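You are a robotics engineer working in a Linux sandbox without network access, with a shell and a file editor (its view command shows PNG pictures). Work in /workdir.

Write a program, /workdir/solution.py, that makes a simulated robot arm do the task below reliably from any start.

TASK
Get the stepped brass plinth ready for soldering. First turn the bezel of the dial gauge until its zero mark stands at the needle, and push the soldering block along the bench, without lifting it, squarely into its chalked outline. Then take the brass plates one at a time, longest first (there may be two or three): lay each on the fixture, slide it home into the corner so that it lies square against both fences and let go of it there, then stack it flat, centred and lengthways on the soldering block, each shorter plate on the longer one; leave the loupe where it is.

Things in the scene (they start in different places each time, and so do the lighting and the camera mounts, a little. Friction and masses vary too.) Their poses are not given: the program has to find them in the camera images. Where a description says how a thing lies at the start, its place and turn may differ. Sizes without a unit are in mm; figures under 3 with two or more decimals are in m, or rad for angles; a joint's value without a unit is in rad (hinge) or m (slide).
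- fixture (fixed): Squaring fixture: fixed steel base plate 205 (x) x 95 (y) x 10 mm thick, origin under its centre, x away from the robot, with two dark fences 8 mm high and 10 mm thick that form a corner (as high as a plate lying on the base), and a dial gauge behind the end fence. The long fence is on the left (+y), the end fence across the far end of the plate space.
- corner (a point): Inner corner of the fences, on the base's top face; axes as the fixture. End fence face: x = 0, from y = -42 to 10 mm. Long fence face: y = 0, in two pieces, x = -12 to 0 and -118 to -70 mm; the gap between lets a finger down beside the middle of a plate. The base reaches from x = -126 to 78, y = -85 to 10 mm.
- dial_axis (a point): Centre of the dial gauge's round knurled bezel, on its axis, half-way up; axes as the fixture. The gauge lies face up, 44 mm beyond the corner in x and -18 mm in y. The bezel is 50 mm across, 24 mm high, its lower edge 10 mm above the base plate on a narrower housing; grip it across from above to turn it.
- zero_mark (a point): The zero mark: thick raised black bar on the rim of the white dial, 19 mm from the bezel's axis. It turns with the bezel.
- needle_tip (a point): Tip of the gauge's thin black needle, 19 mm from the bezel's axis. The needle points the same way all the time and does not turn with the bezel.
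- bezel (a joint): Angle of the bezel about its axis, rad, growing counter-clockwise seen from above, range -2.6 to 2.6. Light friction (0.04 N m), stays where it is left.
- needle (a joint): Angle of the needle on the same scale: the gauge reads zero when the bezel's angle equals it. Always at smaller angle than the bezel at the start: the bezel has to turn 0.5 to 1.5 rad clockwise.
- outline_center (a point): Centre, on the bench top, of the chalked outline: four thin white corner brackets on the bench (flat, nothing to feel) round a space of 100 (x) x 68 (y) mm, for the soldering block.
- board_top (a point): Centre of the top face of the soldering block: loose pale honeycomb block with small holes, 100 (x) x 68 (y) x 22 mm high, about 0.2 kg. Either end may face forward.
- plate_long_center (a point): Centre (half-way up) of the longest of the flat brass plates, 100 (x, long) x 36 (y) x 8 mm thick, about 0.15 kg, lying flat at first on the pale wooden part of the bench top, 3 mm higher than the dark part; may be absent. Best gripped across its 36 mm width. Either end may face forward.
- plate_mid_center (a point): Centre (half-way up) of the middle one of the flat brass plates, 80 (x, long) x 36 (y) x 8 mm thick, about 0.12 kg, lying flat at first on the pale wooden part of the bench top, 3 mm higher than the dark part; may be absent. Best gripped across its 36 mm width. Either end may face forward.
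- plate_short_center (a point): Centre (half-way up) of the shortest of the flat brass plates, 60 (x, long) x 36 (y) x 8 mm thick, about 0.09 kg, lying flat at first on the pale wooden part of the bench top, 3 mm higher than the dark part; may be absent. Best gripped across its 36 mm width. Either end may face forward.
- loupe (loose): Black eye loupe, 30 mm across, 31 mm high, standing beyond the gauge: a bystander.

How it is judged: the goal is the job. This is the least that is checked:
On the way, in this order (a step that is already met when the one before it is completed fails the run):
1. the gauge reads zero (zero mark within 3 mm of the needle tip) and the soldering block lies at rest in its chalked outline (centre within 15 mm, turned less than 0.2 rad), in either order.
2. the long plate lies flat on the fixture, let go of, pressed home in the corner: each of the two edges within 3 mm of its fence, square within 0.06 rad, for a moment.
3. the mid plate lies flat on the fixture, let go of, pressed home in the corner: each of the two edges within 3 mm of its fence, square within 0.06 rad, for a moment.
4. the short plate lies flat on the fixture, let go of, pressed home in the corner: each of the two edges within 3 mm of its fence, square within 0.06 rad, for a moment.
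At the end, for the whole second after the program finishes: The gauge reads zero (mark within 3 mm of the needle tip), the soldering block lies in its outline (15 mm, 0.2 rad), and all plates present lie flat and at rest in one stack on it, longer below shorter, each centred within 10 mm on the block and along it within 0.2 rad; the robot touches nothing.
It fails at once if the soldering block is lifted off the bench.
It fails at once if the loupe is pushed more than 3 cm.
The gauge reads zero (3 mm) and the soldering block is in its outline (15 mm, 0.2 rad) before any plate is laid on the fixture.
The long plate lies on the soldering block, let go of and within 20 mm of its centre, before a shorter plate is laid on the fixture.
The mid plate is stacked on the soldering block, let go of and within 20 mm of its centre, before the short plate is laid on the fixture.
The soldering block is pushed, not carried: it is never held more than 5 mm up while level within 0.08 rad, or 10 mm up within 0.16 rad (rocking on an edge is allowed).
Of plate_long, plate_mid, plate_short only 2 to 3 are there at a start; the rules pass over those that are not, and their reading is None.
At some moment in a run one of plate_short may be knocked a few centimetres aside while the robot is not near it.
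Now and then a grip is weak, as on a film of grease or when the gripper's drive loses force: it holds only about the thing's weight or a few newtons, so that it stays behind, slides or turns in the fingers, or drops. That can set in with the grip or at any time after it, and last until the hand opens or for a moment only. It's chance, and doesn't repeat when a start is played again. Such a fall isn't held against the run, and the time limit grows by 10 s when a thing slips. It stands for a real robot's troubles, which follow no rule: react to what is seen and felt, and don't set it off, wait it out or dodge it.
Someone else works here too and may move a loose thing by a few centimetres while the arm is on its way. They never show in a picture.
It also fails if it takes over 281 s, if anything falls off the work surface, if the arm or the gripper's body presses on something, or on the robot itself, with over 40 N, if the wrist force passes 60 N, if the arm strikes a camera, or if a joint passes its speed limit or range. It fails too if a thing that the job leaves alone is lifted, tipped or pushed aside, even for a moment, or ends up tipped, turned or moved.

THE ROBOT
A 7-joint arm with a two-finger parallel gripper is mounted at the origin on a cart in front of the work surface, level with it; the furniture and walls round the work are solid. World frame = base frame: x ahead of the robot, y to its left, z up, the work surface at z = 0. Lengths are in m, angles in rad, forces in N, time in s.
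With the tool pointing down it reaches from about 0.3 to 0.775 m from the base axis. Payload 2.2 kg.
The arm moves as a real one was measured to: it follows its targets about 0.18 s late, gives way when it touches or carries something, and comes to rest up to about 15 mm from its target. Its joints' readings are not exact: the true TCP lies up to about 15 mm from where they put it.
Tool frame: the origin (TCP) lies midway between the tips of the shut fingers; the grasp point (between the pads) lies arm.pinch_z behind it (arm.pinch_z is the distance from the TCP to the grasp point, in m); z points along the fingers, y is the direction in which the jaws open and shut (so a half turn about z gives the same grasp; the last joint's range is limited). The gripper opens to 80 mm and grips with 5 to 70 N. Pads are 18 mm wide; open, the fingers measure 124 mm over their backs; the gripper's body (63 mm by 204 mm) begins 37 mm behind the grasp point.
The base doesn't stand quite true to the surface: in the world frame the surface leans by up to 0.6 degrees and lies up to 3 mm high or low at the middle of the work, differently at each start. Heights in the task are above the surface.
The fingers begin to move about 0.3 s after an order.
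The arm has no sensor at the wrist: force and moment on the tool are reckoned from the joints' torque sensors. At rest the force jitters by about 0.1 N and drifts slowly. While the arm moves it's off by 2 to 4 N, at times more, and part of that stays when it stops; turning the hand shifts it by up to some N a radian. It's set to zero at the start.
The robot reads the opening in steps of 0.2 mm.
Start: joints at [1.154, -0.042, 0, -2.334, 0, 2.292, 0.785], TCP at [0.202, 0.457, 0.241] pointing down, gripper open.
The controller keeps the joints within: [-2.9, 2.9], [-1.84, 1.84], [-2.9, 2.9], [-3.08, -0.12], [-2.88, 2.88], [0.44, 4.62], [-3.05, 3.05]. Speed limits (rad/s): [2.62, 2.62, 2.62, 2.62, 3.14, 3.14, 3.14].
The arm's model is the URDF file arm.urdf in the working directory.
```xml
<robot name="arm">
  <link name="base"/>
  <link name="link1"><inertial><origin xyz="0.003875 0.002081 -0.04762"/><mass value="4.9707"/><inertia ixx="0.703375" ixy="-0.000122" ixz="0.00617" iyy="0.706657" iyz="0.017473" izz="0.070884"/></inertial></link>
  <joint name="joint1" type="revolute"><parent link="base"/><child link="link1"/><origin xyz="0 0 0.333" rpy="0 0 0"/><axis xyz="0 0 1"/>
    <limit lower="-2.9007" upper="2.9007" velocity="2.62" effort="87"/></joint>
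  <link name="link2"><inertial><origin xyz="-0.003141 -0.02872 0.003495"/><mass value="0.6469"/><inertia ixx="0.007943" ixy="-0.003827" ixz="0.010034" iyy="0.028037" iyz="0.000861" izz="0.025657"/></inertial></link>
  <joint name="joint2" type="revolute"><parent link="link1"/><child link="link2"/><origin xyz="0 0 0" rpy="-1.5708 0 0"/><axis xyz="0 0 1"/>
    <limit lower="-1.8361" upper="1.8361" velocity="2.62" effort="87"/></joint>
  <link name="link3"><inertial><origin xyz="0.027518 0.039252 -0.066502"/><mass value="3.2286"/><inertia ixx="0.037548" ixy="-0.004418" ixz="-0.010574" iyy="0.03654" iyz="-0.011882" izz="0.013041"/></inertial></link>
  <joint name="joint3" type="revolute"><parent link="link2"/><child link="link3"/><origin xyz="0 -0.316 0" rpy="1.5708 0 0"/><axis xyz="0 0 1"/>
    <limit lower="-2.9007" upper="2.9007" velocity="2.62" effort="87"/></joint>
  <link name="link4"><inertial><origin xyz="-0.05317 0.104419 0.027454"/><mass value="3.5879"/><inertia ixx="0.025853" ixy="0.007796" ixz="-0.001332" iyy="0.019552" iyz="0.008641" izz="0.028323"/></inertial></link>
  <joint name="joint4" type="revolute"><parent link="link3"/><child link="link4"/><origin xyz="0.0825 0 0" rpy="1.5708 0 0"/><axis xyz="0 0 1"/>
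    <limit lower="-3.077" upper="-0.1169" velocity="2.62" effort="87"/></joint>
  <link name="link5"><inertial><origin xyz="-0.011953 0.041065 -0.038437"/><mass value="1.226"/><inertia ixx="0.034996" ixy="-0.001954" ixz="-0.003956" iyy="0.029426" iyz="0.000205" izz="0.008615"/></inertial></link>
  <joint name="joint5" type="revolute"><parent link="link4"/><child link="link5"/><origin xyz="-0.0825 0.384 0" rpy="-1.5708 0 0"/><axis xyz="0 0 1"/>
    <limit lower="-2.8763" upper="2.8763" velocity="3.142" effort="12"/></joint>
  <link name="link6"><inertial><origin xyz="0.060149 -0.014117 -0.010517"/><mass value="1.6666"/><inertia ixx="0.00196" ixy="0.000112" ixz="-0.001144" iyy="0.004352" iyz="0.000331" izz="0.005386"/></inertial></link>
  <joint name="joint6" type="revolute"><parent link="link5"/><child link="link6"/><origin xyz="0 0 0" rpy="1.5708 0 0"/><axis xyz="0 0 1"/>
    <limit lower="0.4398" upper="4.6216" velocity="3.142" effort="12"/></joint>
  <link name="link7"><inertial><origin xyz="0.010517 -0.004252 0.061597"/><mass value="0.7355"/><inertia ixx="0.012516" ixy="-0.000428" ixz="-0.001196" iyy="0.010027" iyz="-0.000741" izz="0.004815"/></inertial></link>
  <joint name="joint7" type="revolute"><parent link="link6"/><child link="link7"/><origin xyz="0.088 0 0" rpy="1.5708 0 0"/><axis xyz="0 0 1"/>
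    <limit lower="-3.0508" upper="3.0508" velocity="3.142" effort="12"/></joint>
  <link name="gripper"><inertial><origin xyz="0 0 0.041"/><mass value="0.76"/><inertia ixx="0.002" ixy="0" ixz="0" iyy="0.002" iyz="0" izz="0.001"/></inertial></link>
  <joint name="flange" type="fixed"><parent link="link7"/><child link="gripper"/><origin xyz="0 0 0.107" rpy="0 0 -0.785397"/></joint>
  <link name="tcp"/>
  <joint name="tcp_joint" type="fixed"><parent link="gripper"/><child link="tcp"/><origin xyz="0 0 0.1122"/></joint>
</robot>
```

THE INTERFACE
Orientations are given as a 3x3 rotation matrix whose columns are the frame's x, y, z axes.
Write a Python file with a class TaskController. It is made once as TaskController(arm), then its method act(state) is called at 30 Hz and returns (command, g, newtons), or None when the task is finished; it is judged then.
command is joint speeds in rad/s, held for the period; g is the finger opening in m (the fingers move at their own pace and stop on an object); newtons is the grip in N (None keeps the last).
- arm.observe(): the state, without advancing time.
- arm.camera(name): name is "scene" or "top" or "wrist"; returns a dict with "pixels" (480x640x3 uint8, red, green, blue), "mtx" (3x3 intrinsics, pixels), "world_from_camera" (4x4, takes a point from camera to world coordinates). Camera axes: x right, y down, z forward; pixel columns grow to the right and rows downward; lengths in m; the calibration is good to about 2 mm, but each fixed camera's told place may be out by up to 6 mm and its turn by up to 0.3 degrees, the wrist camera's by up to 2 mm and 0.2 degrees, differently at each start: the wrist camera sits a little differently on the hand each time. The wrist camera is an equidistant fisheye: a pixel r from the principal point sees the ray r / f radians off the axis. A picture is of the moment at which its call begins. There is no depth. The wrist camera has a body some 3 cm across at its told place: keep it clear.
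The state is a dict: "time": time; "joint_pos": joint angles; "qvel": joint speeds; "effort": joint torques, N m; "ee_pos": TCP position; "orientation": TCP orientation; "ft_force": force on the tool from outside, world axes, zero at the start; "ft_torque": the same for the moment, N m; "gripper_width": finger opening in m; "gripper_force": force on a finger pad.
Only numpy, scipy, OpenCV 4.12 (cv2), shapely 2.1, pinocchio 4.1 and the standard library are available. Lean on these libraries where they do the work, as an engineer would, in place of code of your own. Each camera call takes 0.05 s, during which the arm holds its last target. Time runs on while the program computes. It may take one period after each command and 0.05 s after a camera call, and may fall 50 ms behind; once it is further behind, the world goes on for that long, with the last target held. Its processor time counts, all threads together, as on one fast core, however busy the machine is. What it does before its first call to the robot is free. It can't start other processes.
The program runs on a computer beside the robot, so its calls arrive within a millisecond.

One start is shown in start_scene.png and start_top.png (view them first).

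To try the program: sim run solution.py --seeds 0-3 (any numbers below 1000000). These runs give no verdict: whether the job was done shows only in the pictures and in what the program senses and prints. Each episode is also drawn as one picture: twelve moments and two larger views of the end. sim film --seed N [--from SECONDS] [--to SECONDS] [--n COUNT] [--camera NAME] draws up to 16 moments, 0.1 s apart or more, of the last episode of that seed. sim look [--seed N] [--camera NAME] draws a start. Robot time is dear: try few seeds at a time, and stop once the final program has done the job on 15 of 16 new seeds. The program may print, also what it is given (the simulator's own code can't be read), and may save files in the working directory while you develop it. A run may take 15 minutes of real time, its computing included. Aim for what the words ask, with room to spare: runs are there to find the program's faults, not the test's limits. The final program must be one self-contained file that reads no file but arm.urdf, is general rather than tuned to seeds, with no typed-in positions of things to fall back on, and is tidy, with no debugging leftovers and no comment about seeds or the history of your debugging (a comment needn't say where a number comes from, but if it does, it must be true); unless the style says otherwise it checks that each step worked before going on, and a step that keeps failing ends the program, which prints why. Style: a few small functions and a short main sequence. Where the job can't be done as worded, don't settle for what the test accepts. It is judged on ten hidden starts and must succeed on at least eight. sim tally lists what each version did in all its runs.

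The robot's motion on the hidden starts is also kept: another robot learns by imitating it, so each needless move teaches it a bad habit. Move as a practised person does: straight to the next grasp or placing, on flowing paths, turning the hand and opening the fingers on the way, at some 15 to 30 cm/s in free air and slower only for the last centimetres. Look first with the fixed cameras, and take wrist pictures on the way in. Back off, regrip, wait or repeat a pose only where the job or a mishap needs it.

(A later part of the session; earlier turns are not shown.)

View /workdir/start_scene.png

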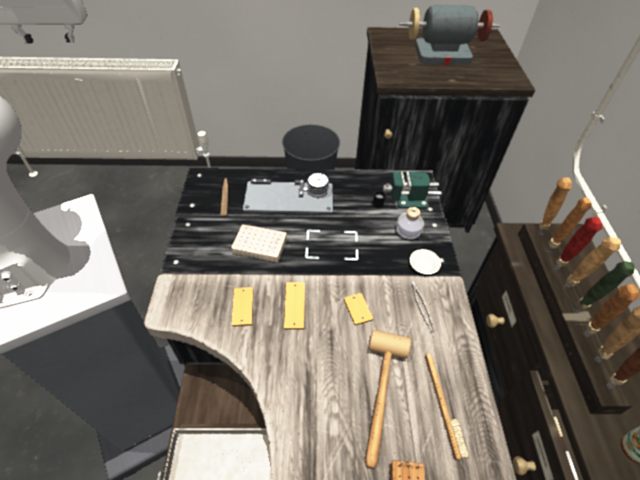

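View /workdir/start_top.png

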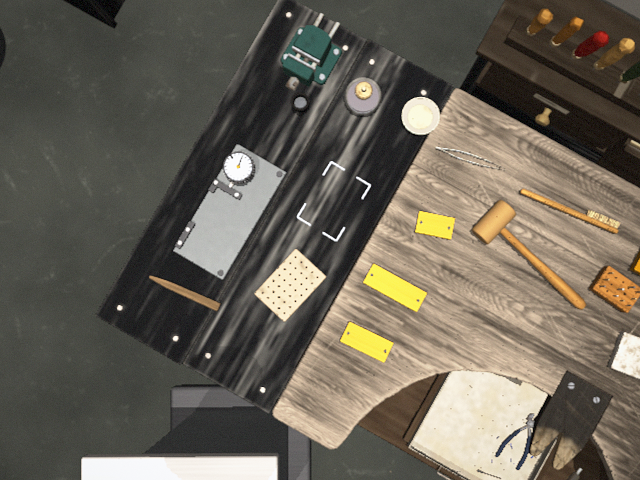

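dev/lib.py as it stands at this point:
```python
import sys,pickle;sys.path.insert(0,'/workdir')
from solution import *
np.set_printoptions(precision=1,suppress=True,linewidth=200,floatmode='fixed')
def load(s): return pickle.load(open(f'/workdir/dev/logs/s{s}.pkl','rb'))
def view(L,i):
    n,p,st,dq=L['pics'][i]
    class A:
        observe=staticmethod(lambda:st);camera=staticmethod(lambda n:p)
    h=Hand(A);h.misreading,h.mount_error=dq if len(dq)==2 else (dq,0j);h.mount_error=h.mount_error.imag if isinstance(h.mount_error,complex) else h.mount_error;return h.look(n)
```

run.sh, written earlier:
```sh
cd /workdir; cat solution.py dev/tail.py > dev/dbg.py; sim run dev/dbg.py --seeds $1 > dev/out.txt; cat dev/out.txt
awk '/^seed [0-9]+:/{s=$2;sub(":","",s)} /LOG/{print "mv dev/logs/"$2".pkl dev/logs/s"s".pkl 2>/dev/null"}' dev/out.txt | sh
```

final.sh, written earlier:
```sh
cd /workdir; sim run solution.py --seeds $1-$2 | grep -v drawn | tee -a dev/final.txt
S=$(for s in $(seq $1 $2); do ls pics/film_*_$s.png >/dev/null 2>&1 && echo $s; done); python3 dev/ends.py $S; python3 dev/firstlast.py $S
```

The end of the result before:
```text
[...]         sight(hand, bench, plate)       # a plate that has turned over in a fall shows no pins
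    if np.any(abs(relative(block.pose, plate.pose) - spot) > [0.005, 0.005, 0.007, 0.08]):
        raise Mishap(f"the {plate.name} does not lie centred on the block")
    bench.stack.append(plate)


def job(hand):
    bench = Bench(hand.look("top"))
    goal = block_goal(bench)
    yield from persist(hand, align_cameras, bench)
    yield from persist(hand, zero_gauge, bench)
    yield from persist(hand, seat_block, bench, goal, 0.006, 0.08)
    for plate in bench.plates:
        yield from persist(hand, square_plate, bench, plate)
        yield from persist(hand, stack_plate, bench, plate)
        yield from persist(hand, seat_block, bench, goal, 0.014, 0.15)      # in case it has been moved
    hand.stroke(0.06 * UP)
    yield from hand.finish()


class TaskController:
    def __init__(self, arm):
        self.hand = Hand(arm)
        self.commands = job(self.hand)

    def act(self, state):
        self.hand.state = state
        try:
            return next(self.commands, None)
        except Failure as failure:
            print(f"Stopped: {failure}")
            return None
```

```bash
cd /workdir; md5sum solution.py; mv dev/final.txt dev/final_prev2.txt; sh dev/final.sh 901 906
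```

View /workdir/m2.png

View /workdir/m3.png

```text
9347f6e657526407d7fe05f814fbf1c9  solution.py
seed 901: ran (51.56 s, 0.84 s of it while the program computed)
  peaks (forces smoothed over 0.04 s; joint_speed as a share of its limit): {'wrist_N': 10.86, 'joint_speed': 0.61}; upsets: ['plate_short knocked at 29.5 s']
seed 902: ran (47.72 s, 0.87 s of it while the program computed)
  peaks (forces smoothed over 0.04 s; joint_speed as a share of its limit): {'wrist_N': 12.64, 'joint_speed': 0.63}; upsets: ['solder_board was moved 22 mm at 8.9 s']
  printed:
    15.9 s: the soldering block is not where it was
seed 903: ran (52.85 s, 0.92 s of it while the program computed)
  peaks (forces smoothed over 0.04 s; joint_speed as a share of its limit): {'wrist_N': 12.87, 'joint_speed': 0.64}; upsets: ['plate_short knocked at 32.5 s']
seed 904: ran (41.0 s, 0.95 s of it while the program computed)
  peaks (forces smoothed over 0.04 s; joint_speed as a share of its limit): {'wrist_N': 14.51, 'joint_speed': 0.54}; upsets: ['solder_board was moved 30 mm at 3.2 s']
seed 905: ran (51.55 s, 0.82 s of it while the program computed)
  peaks (forces smoothed over 0.04 s; joint_speed as a share of its limit): {'wrist_N': 14.79, 'joint_speed': 0.68}; upsets: ['solder_board was moved 29 mm at 3.1 s']
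seed 906: ran (38.25 s, 0.8 s of it while the program computed)
  peaks (forces smoothed over 0.04 s; joint_speed as a share of its limit): {'wrist_N': 12.56, 'joint_speed': 0.61}; upsets: ['solder_board was moved 26 mm at 3.5 s']
6 run
```

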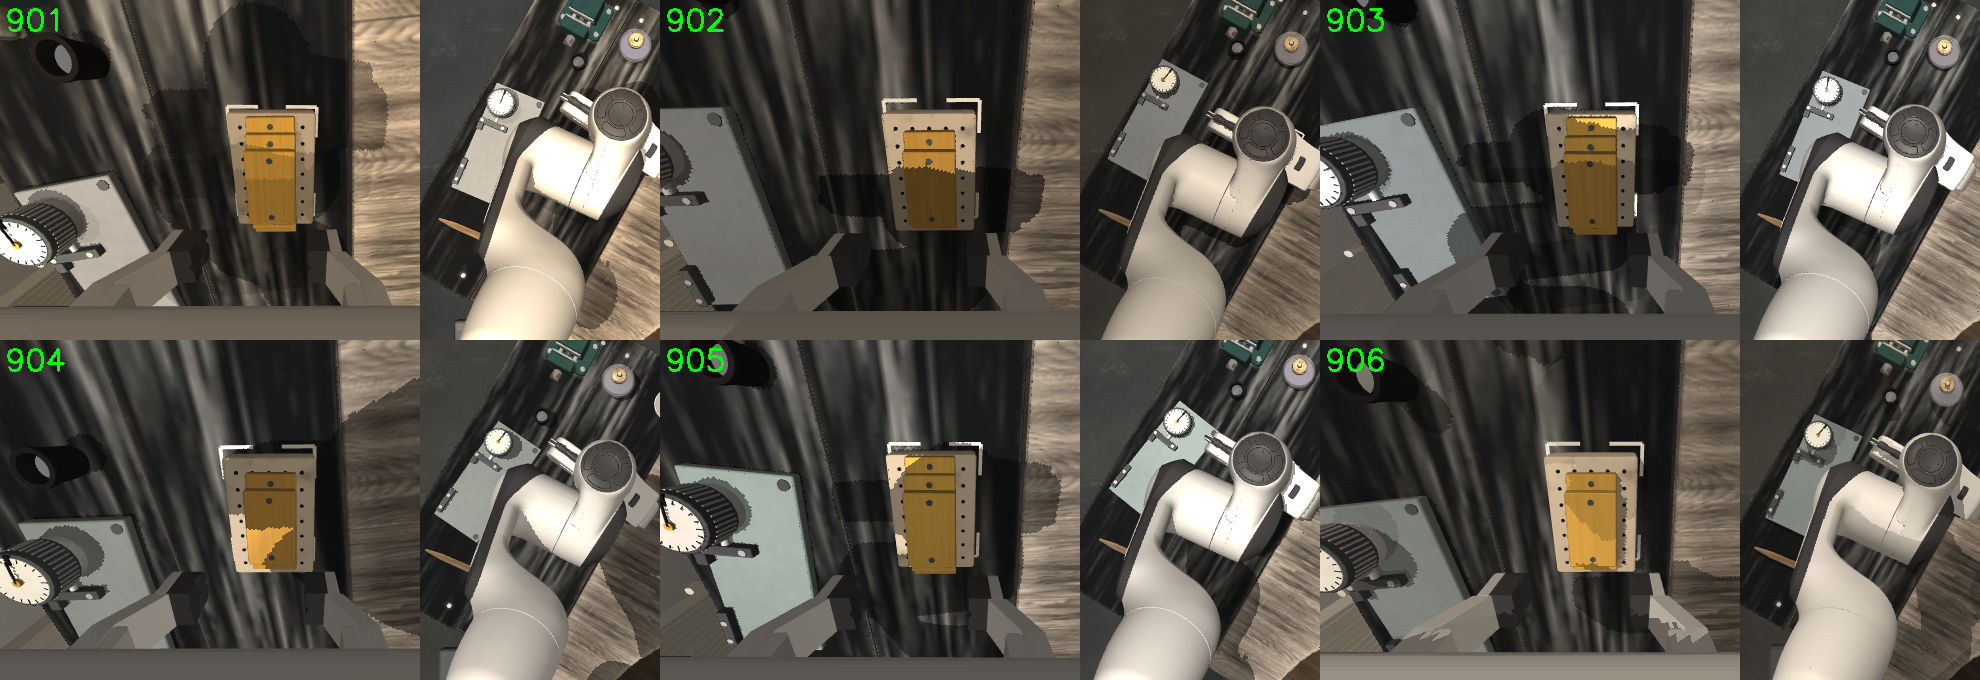

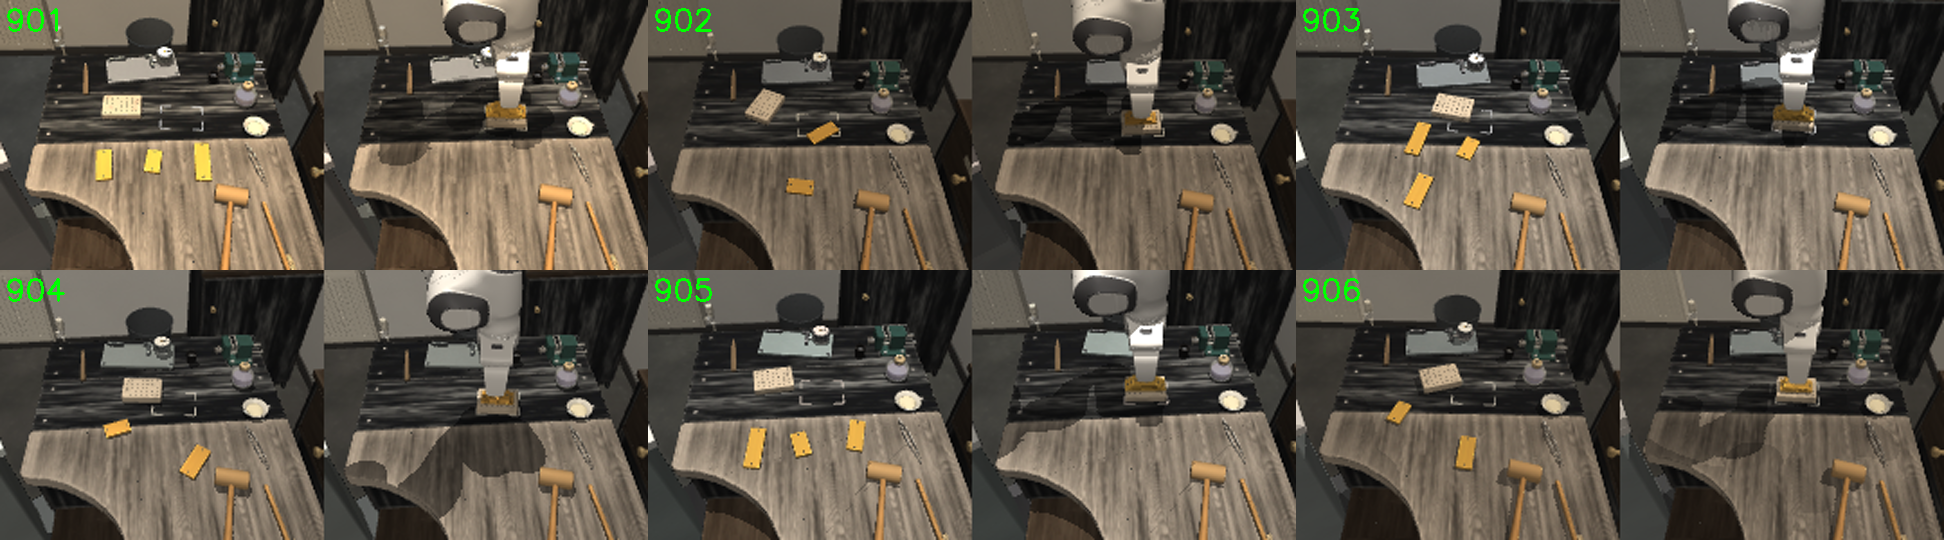

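```bash
cd /workdir; sh dev/final.sh 907 911
```

View /workdir/m2.png

View /workdir/m3.png

```text
seed 907: ran (49.71 s, 0.84 s of it while the program computed)
  peaks (forces smoothed over 0.04 s; joint_speed as a share of its limit): {'wrist_N': 12.83, 'joint_speed': 0.67}; upsets: ['solder_board was moved 28 mm at 2.8 s']
seed 908: ran (38.75 s, 0.9 s of it while the program computed)
  peaks (forces smoothed over 0.04 s; joint_speed as a share of its limit): {'wrist_N': 13.79, 'joint_speed': 0.48}; upsets: ['plate_short knocked at 24.4 s']
seed 909: ran (36.36 s, 0.81 s of it while the program computed)
  peaks (forces smoothed over 0.04 s; joint_speed as a share of its limit): {'wrist_N': 9.71, 'joint_speed': 0.55}; upsets: ['solder_board was moved 15 mm at 3.4 s']
seed 910: ran (38.7 s, 0.88 s of it while the program computed)
  peaks (forces smoothed over 0.04 s; joint_speed as a share of its limit): {'wrist_N': 13.19, 'joint_speed': 0.45}; upsets: ['solder_board was moved 20 mm at 3.0 s']
seed 911: ran (2.04 s, 0.69 s of it while the program computed)
  peaks (forces smoothed over 0.04 s; joint_speed as a share of its limit): {'wrist_N': 0.02, 'joint_speed': 0.0}
  printed:
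    Stopped: cannot see the outline
5 run
```

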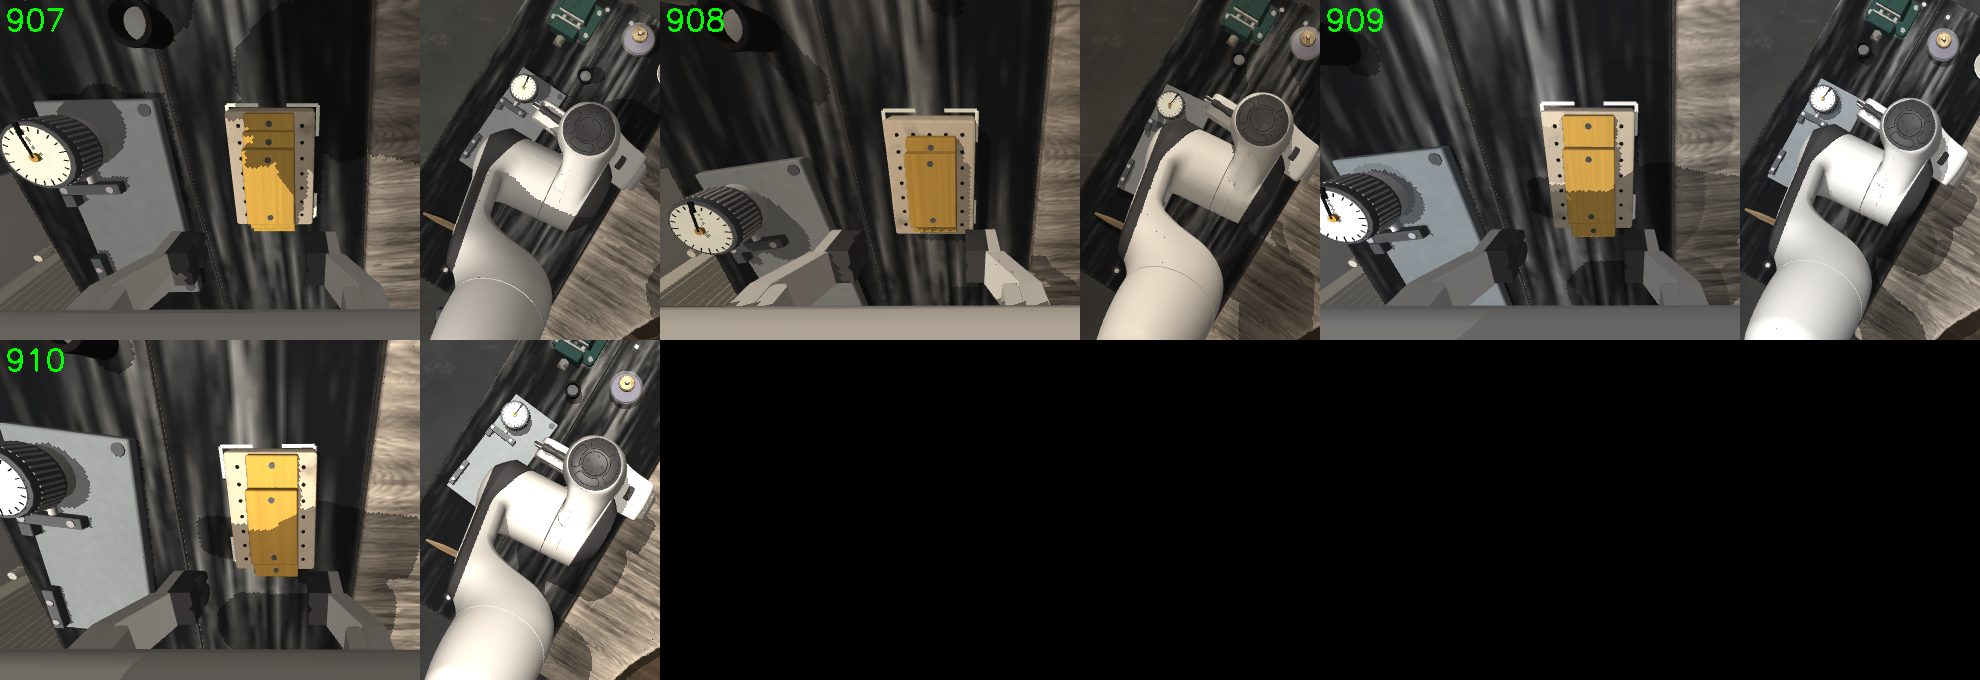

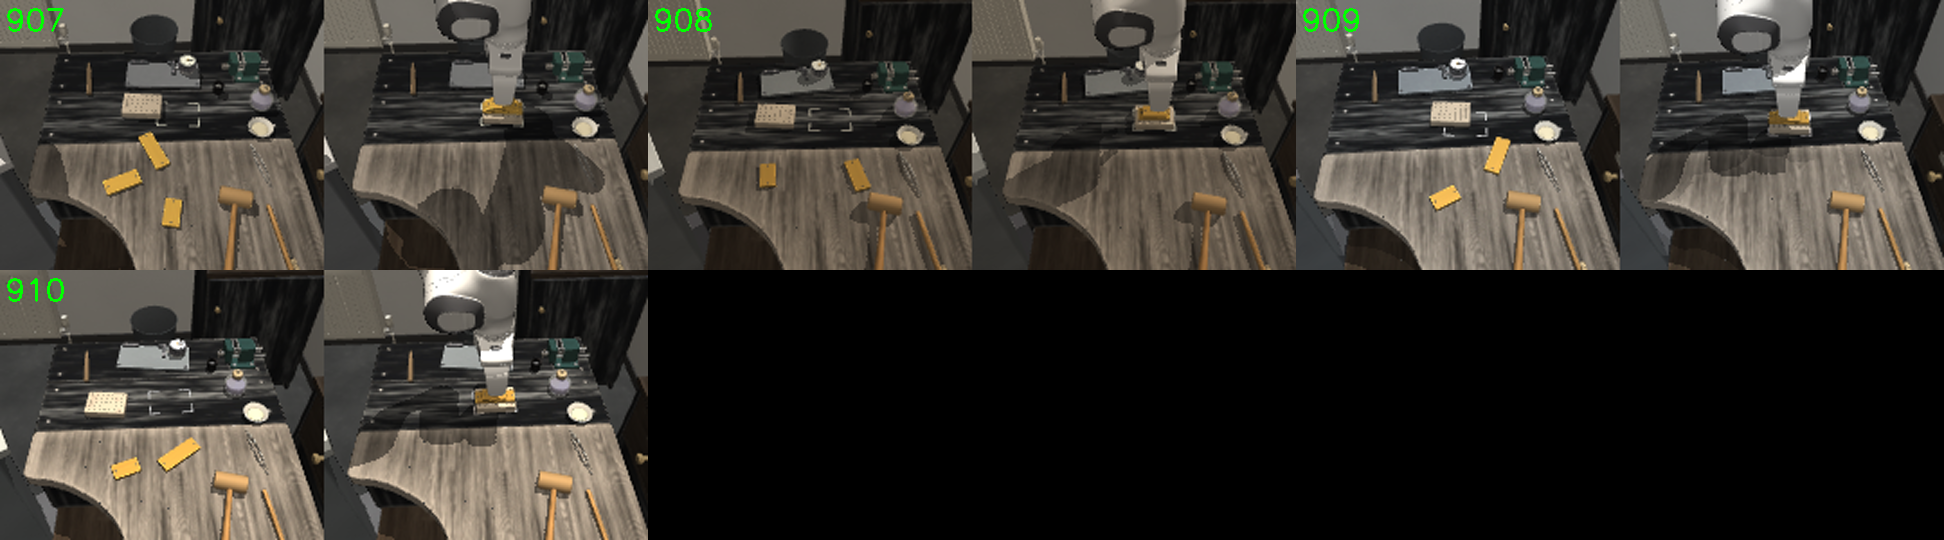

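```bash
cd /workdir; sh dev/run.sh 911; python3 dev/show.py 911 ev; python3 dev/show.py 911 p 0 1; python3 - <<'E'
import sys;sys.path.insert(0,'dev')
from lib import *
a=cv2.imread('m.png');a[:,1280:]=cv2.resize(load(911)['pics'][0][1]['pixels'][140:290,220:420,::-1],(640,480),interpolation=cv2.INTER_CUBIC);cv2.imwrite('m.png',a)
E
```

View /workdir/m.png

```text
seed 911: ran (2.11 s, 0.66 s of it while the program computed)
  peaks (forces smoothed over 0.04 s; joint_speed as a share of its limit): {'wrist_N': 0.02, 'joint_speed': 0.0}
  printed:
    Stopped: cannot see the outline
    LOG a6fe34ff
1 run
== seed 911
0.00   #0 T fixture         ok  [ 572.4 -137.0   10.0 -511.7] d None slope [0.0 0.0] 0.99 1.00 n4
0.00   #0 T soldering block ok  [ 483.0 -216.6   22.0 -466.4] d None slope [0.0 0.0] 1.00 1.00 n4
0.00   #0 T long plate      ok  [  313.5  -302.5    11.0 -1139.8] d None slope [0.0 0.0] 1.00 1.00 n4
0.00   #0 T mid plate       ok  [ 571.7 -291.5   11.0 1207.1] d None slope [0.0 0.0] 1.00 1.00 n4
0.00   #0 T short plate     ok  [  514.3  -382.9    11.0 -1333.4] d None slope [0.0 0.0] 1.00 1.00 n4
0.00   #0 T outline         NO  [ 379.1 -207.1    0.0 1058.3] d None slope [0.0 0.0] 0.45 0.95 n4
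```

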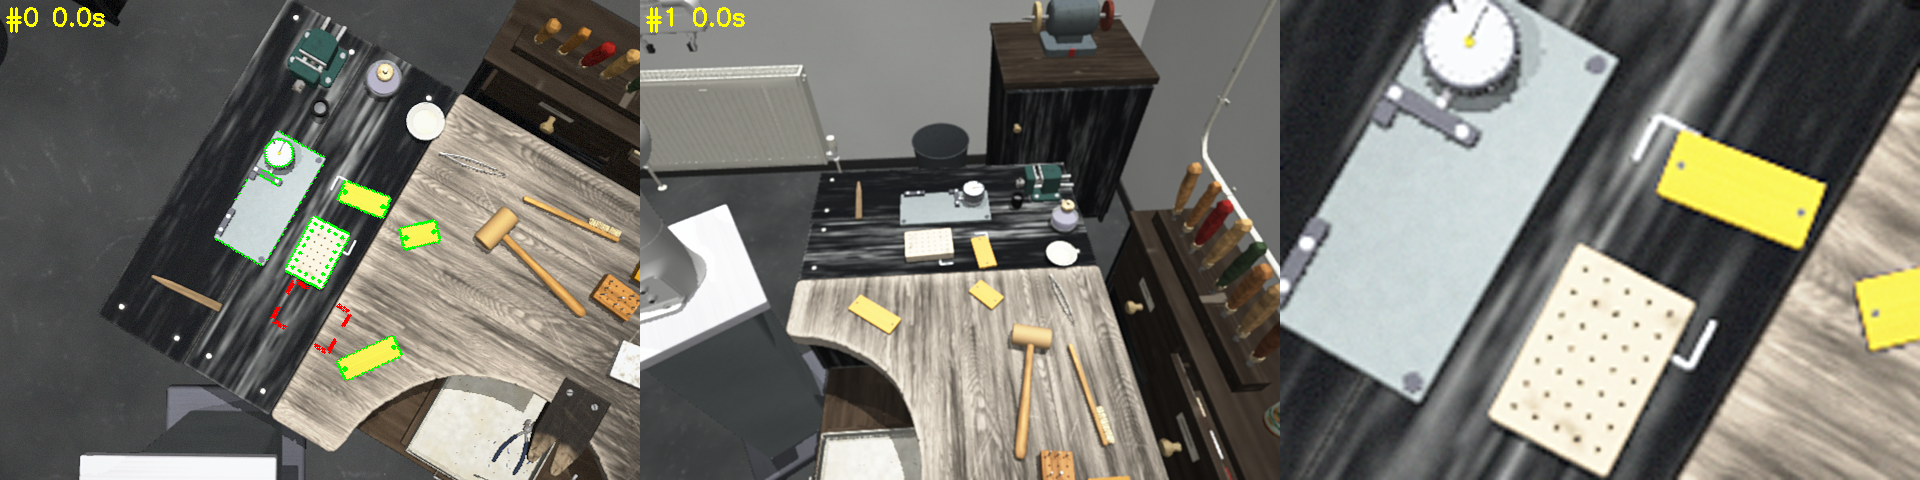

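```bash
cd /workdir; sh dev/final.sh 912 916; md5sum solution.py
```

View /workdir/m2.png

View /workdir/m3.png

```text
seed 912: ran (49.53 s, 0.83 s of it while the program computed)
  peaks (forces smoothed over 0.04 s; joint_speed as a share of its limit): {'wrist_N': 13.64, 'joint_speed': 0.5}; upsets: ['solder_board was moved 35 mm at 2.8 s']
seed 913: ran (42.62 s, 0.73 s of it while the program computed)
  peaks (forces smoothed over 0.04 s; joint_speed as a share of its limit): {'wrist_N': 13.05, 'joint_speed': 0.62}; upsets: ['solder_board was moved 17 mm at 3.0 s']
seed 914: ran (57.3 s, 1.48 s of it while the program computed)
  peaks (forces smoothed over 0.04 s; joint_speed as a share of its limit): {'wrist_N': 14.3, 'joint_speed': 0.68}; upsets: ['solder_board was moved 20 mm at 3.0 s', 'plate_short knocked at 40.8 s']
  printed:
    42.3 s: lost sight of the short plate
    43.0 s: the short plate did not land flat
seed 915: ran (56.26 s, 0.79 s of it while the program computed)
  peaks (forces smoothed over 0.04 s; joint_speed as a share of its limit): {'wrist_N': 14.56, 'joint_speed': 0.45}
seed 916: ran (37.83 s, 0.82 s of it while the program computed)
  peaks (forces smoothed over 0.04 s; joint_speed as a share of its limit): {'wrist_N': 11.68, 'joint_speed': 0.71}
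5 run
9347f6e657526407d7fe05f814fbf1c9  solution.py
```

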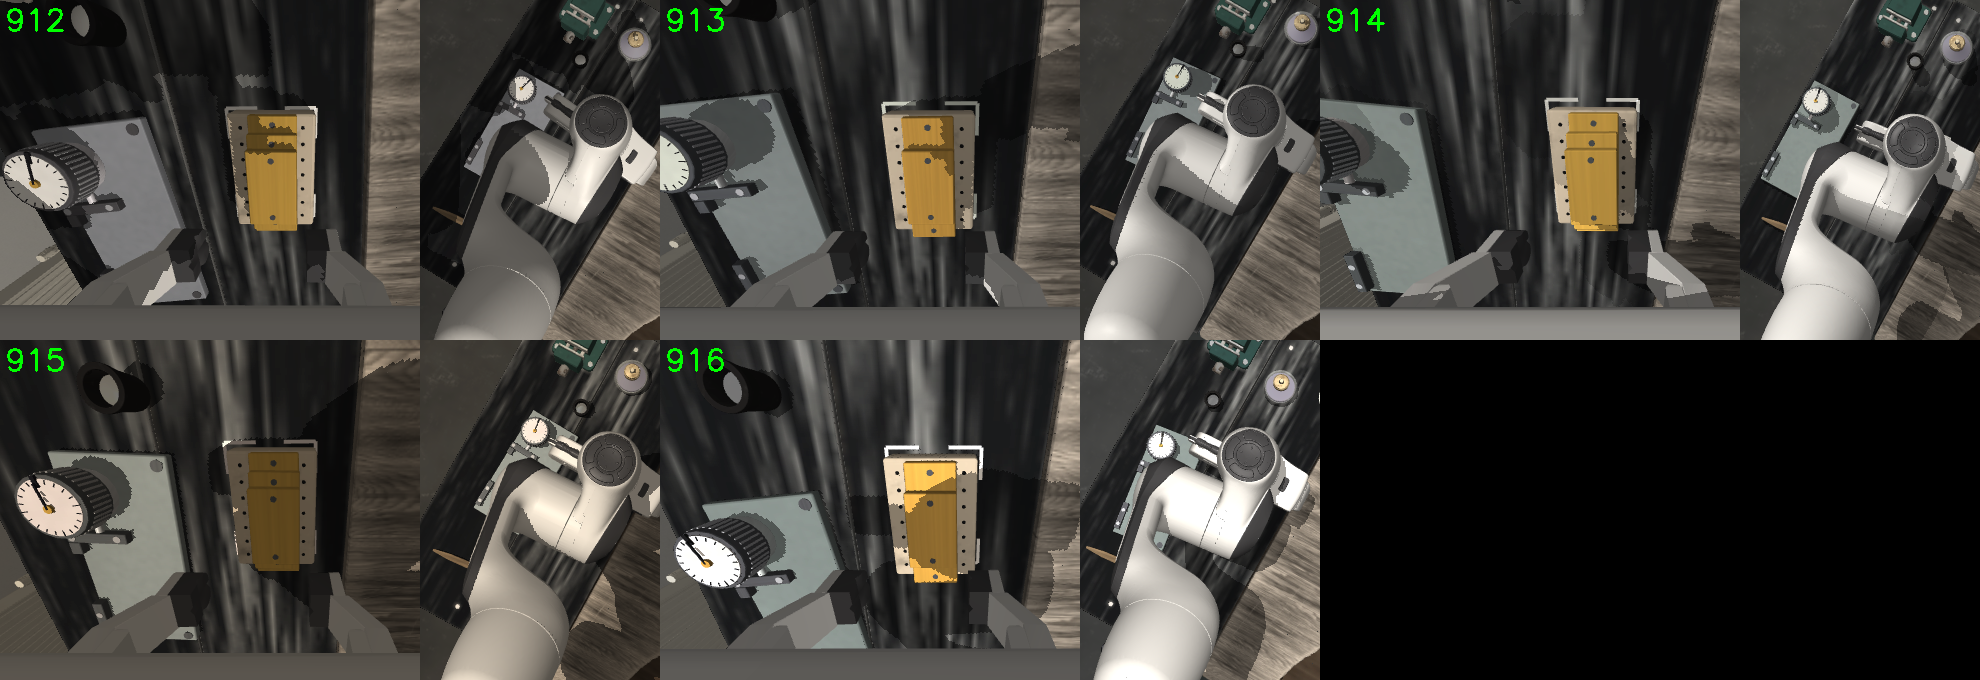

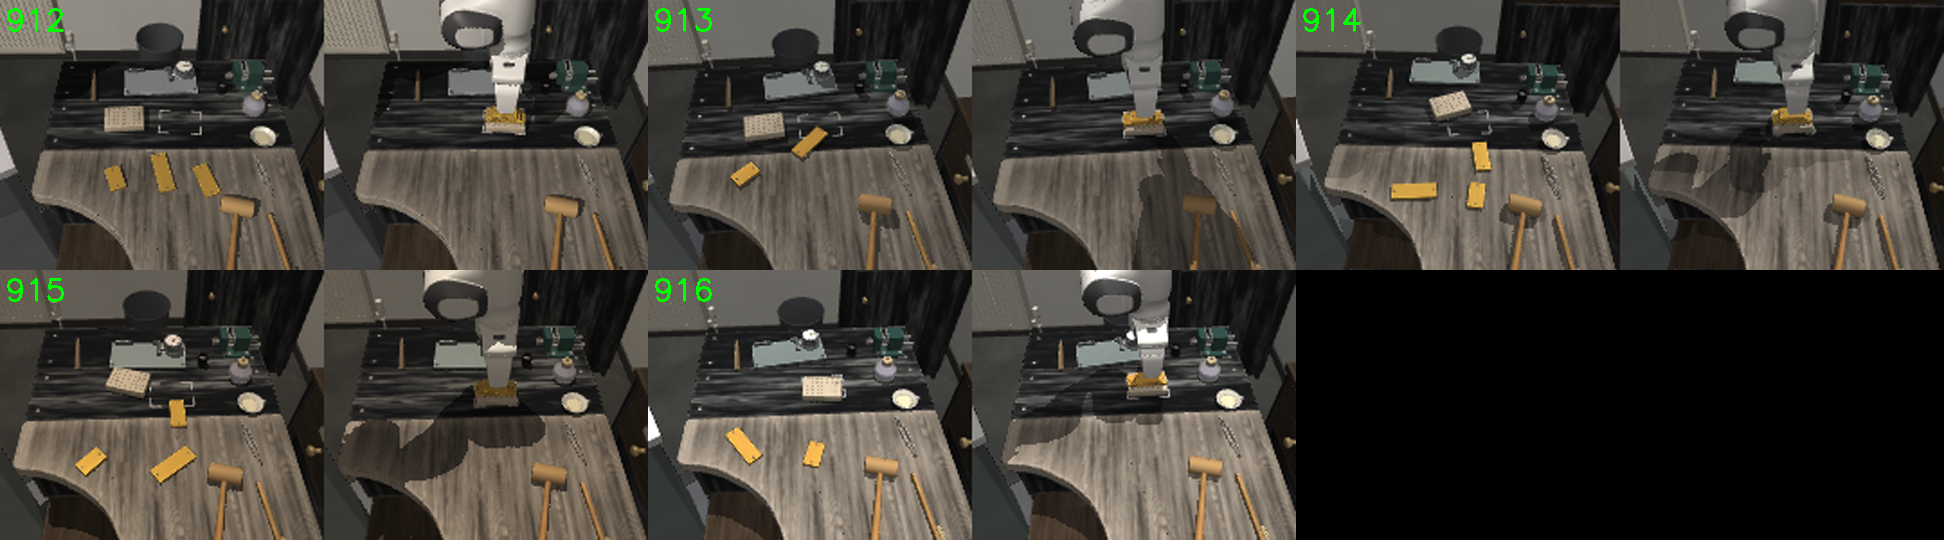

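```bash
cd /workdir; sim tally | cut -c1-220 | tail -45; echo; grep -c 'solder_board was moved' dev/final.txt; grep -c 'knocked' dev/final.txt; grep -c slipped dev/final.txt; grep -n -i 'seed\|debug\|todo\|pickle\|open(' solution.py
```

```text
versions 1-15: 34 runs
version 16, dev/dbg.py: 1 runs, on seeds 105; peak wrist force 6 N, highest fall 0 mm, largest shift of a thing to be left alone 0 mm
version 17, solution.py: 6 runs, on seeds 201-206; peak wrist force 16 N, highest fall 0 mm, largest shift of a thing to be left alone 0 mm
version 18, dev/dbg.py: 2 runs, on seeds 201,204; peak wrist force 16 N, highest fall 0 mm, largest shift of a thing to be left alone 0 mm
version 19, dev/dbg.py: 4 runs, on seeds 40,204,303,305; peak wrist force 19 N, highest fall 0 mm, largest shift of a thing to be left alone 0 mm
version 20, solution.py: 6 runs, on seeds 301-306; peak wrist force 19 N, highest fall 0 mm, largest shift of a thing to be left alone 0 mm
version 21, dev/dbg.py: 2 runs, on seeds 303,305; peak wrist force 13 N, highest fall 0 mm, largest shift of a thing to be left alone 0 mm
version 22, solution.py: 11 runs, on seeds 401-411; peak wrist force 14 N, highest fall 7 mm, largest shift of a thing to be left alone 0 mm
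version 23, dev/dbg.py: 1 runs, on seeds 408; peak wrist force 0 N, highest fall 0 mm, largest shift of a thing to be left alone 0 mm
version 24, solution.py: 12 runs, on seeds 408,801-811; peak wrist force 38 N, highest fall 12 mm, largest shift of a thing to be left alone 0 mm
version 25, solution.py: 1 runs, on seeds 807; peak wrist force 20 N, highest fall 0 mm, largest shift of a thing to be left alone 0 mm
version 26, solution.py as it stands: 16 runs, on seeds 901-916; peak wrist force 15 N, highest fall 0 mm, largest shift of a thing to be left alone 0 mm
version 27, dev/dbg.py: 1 runs, on seeds 911; peak wrist force 0 N, highest fall 0 mm, largest shift of a thing to be left alone 0 mm

10
4
0
```

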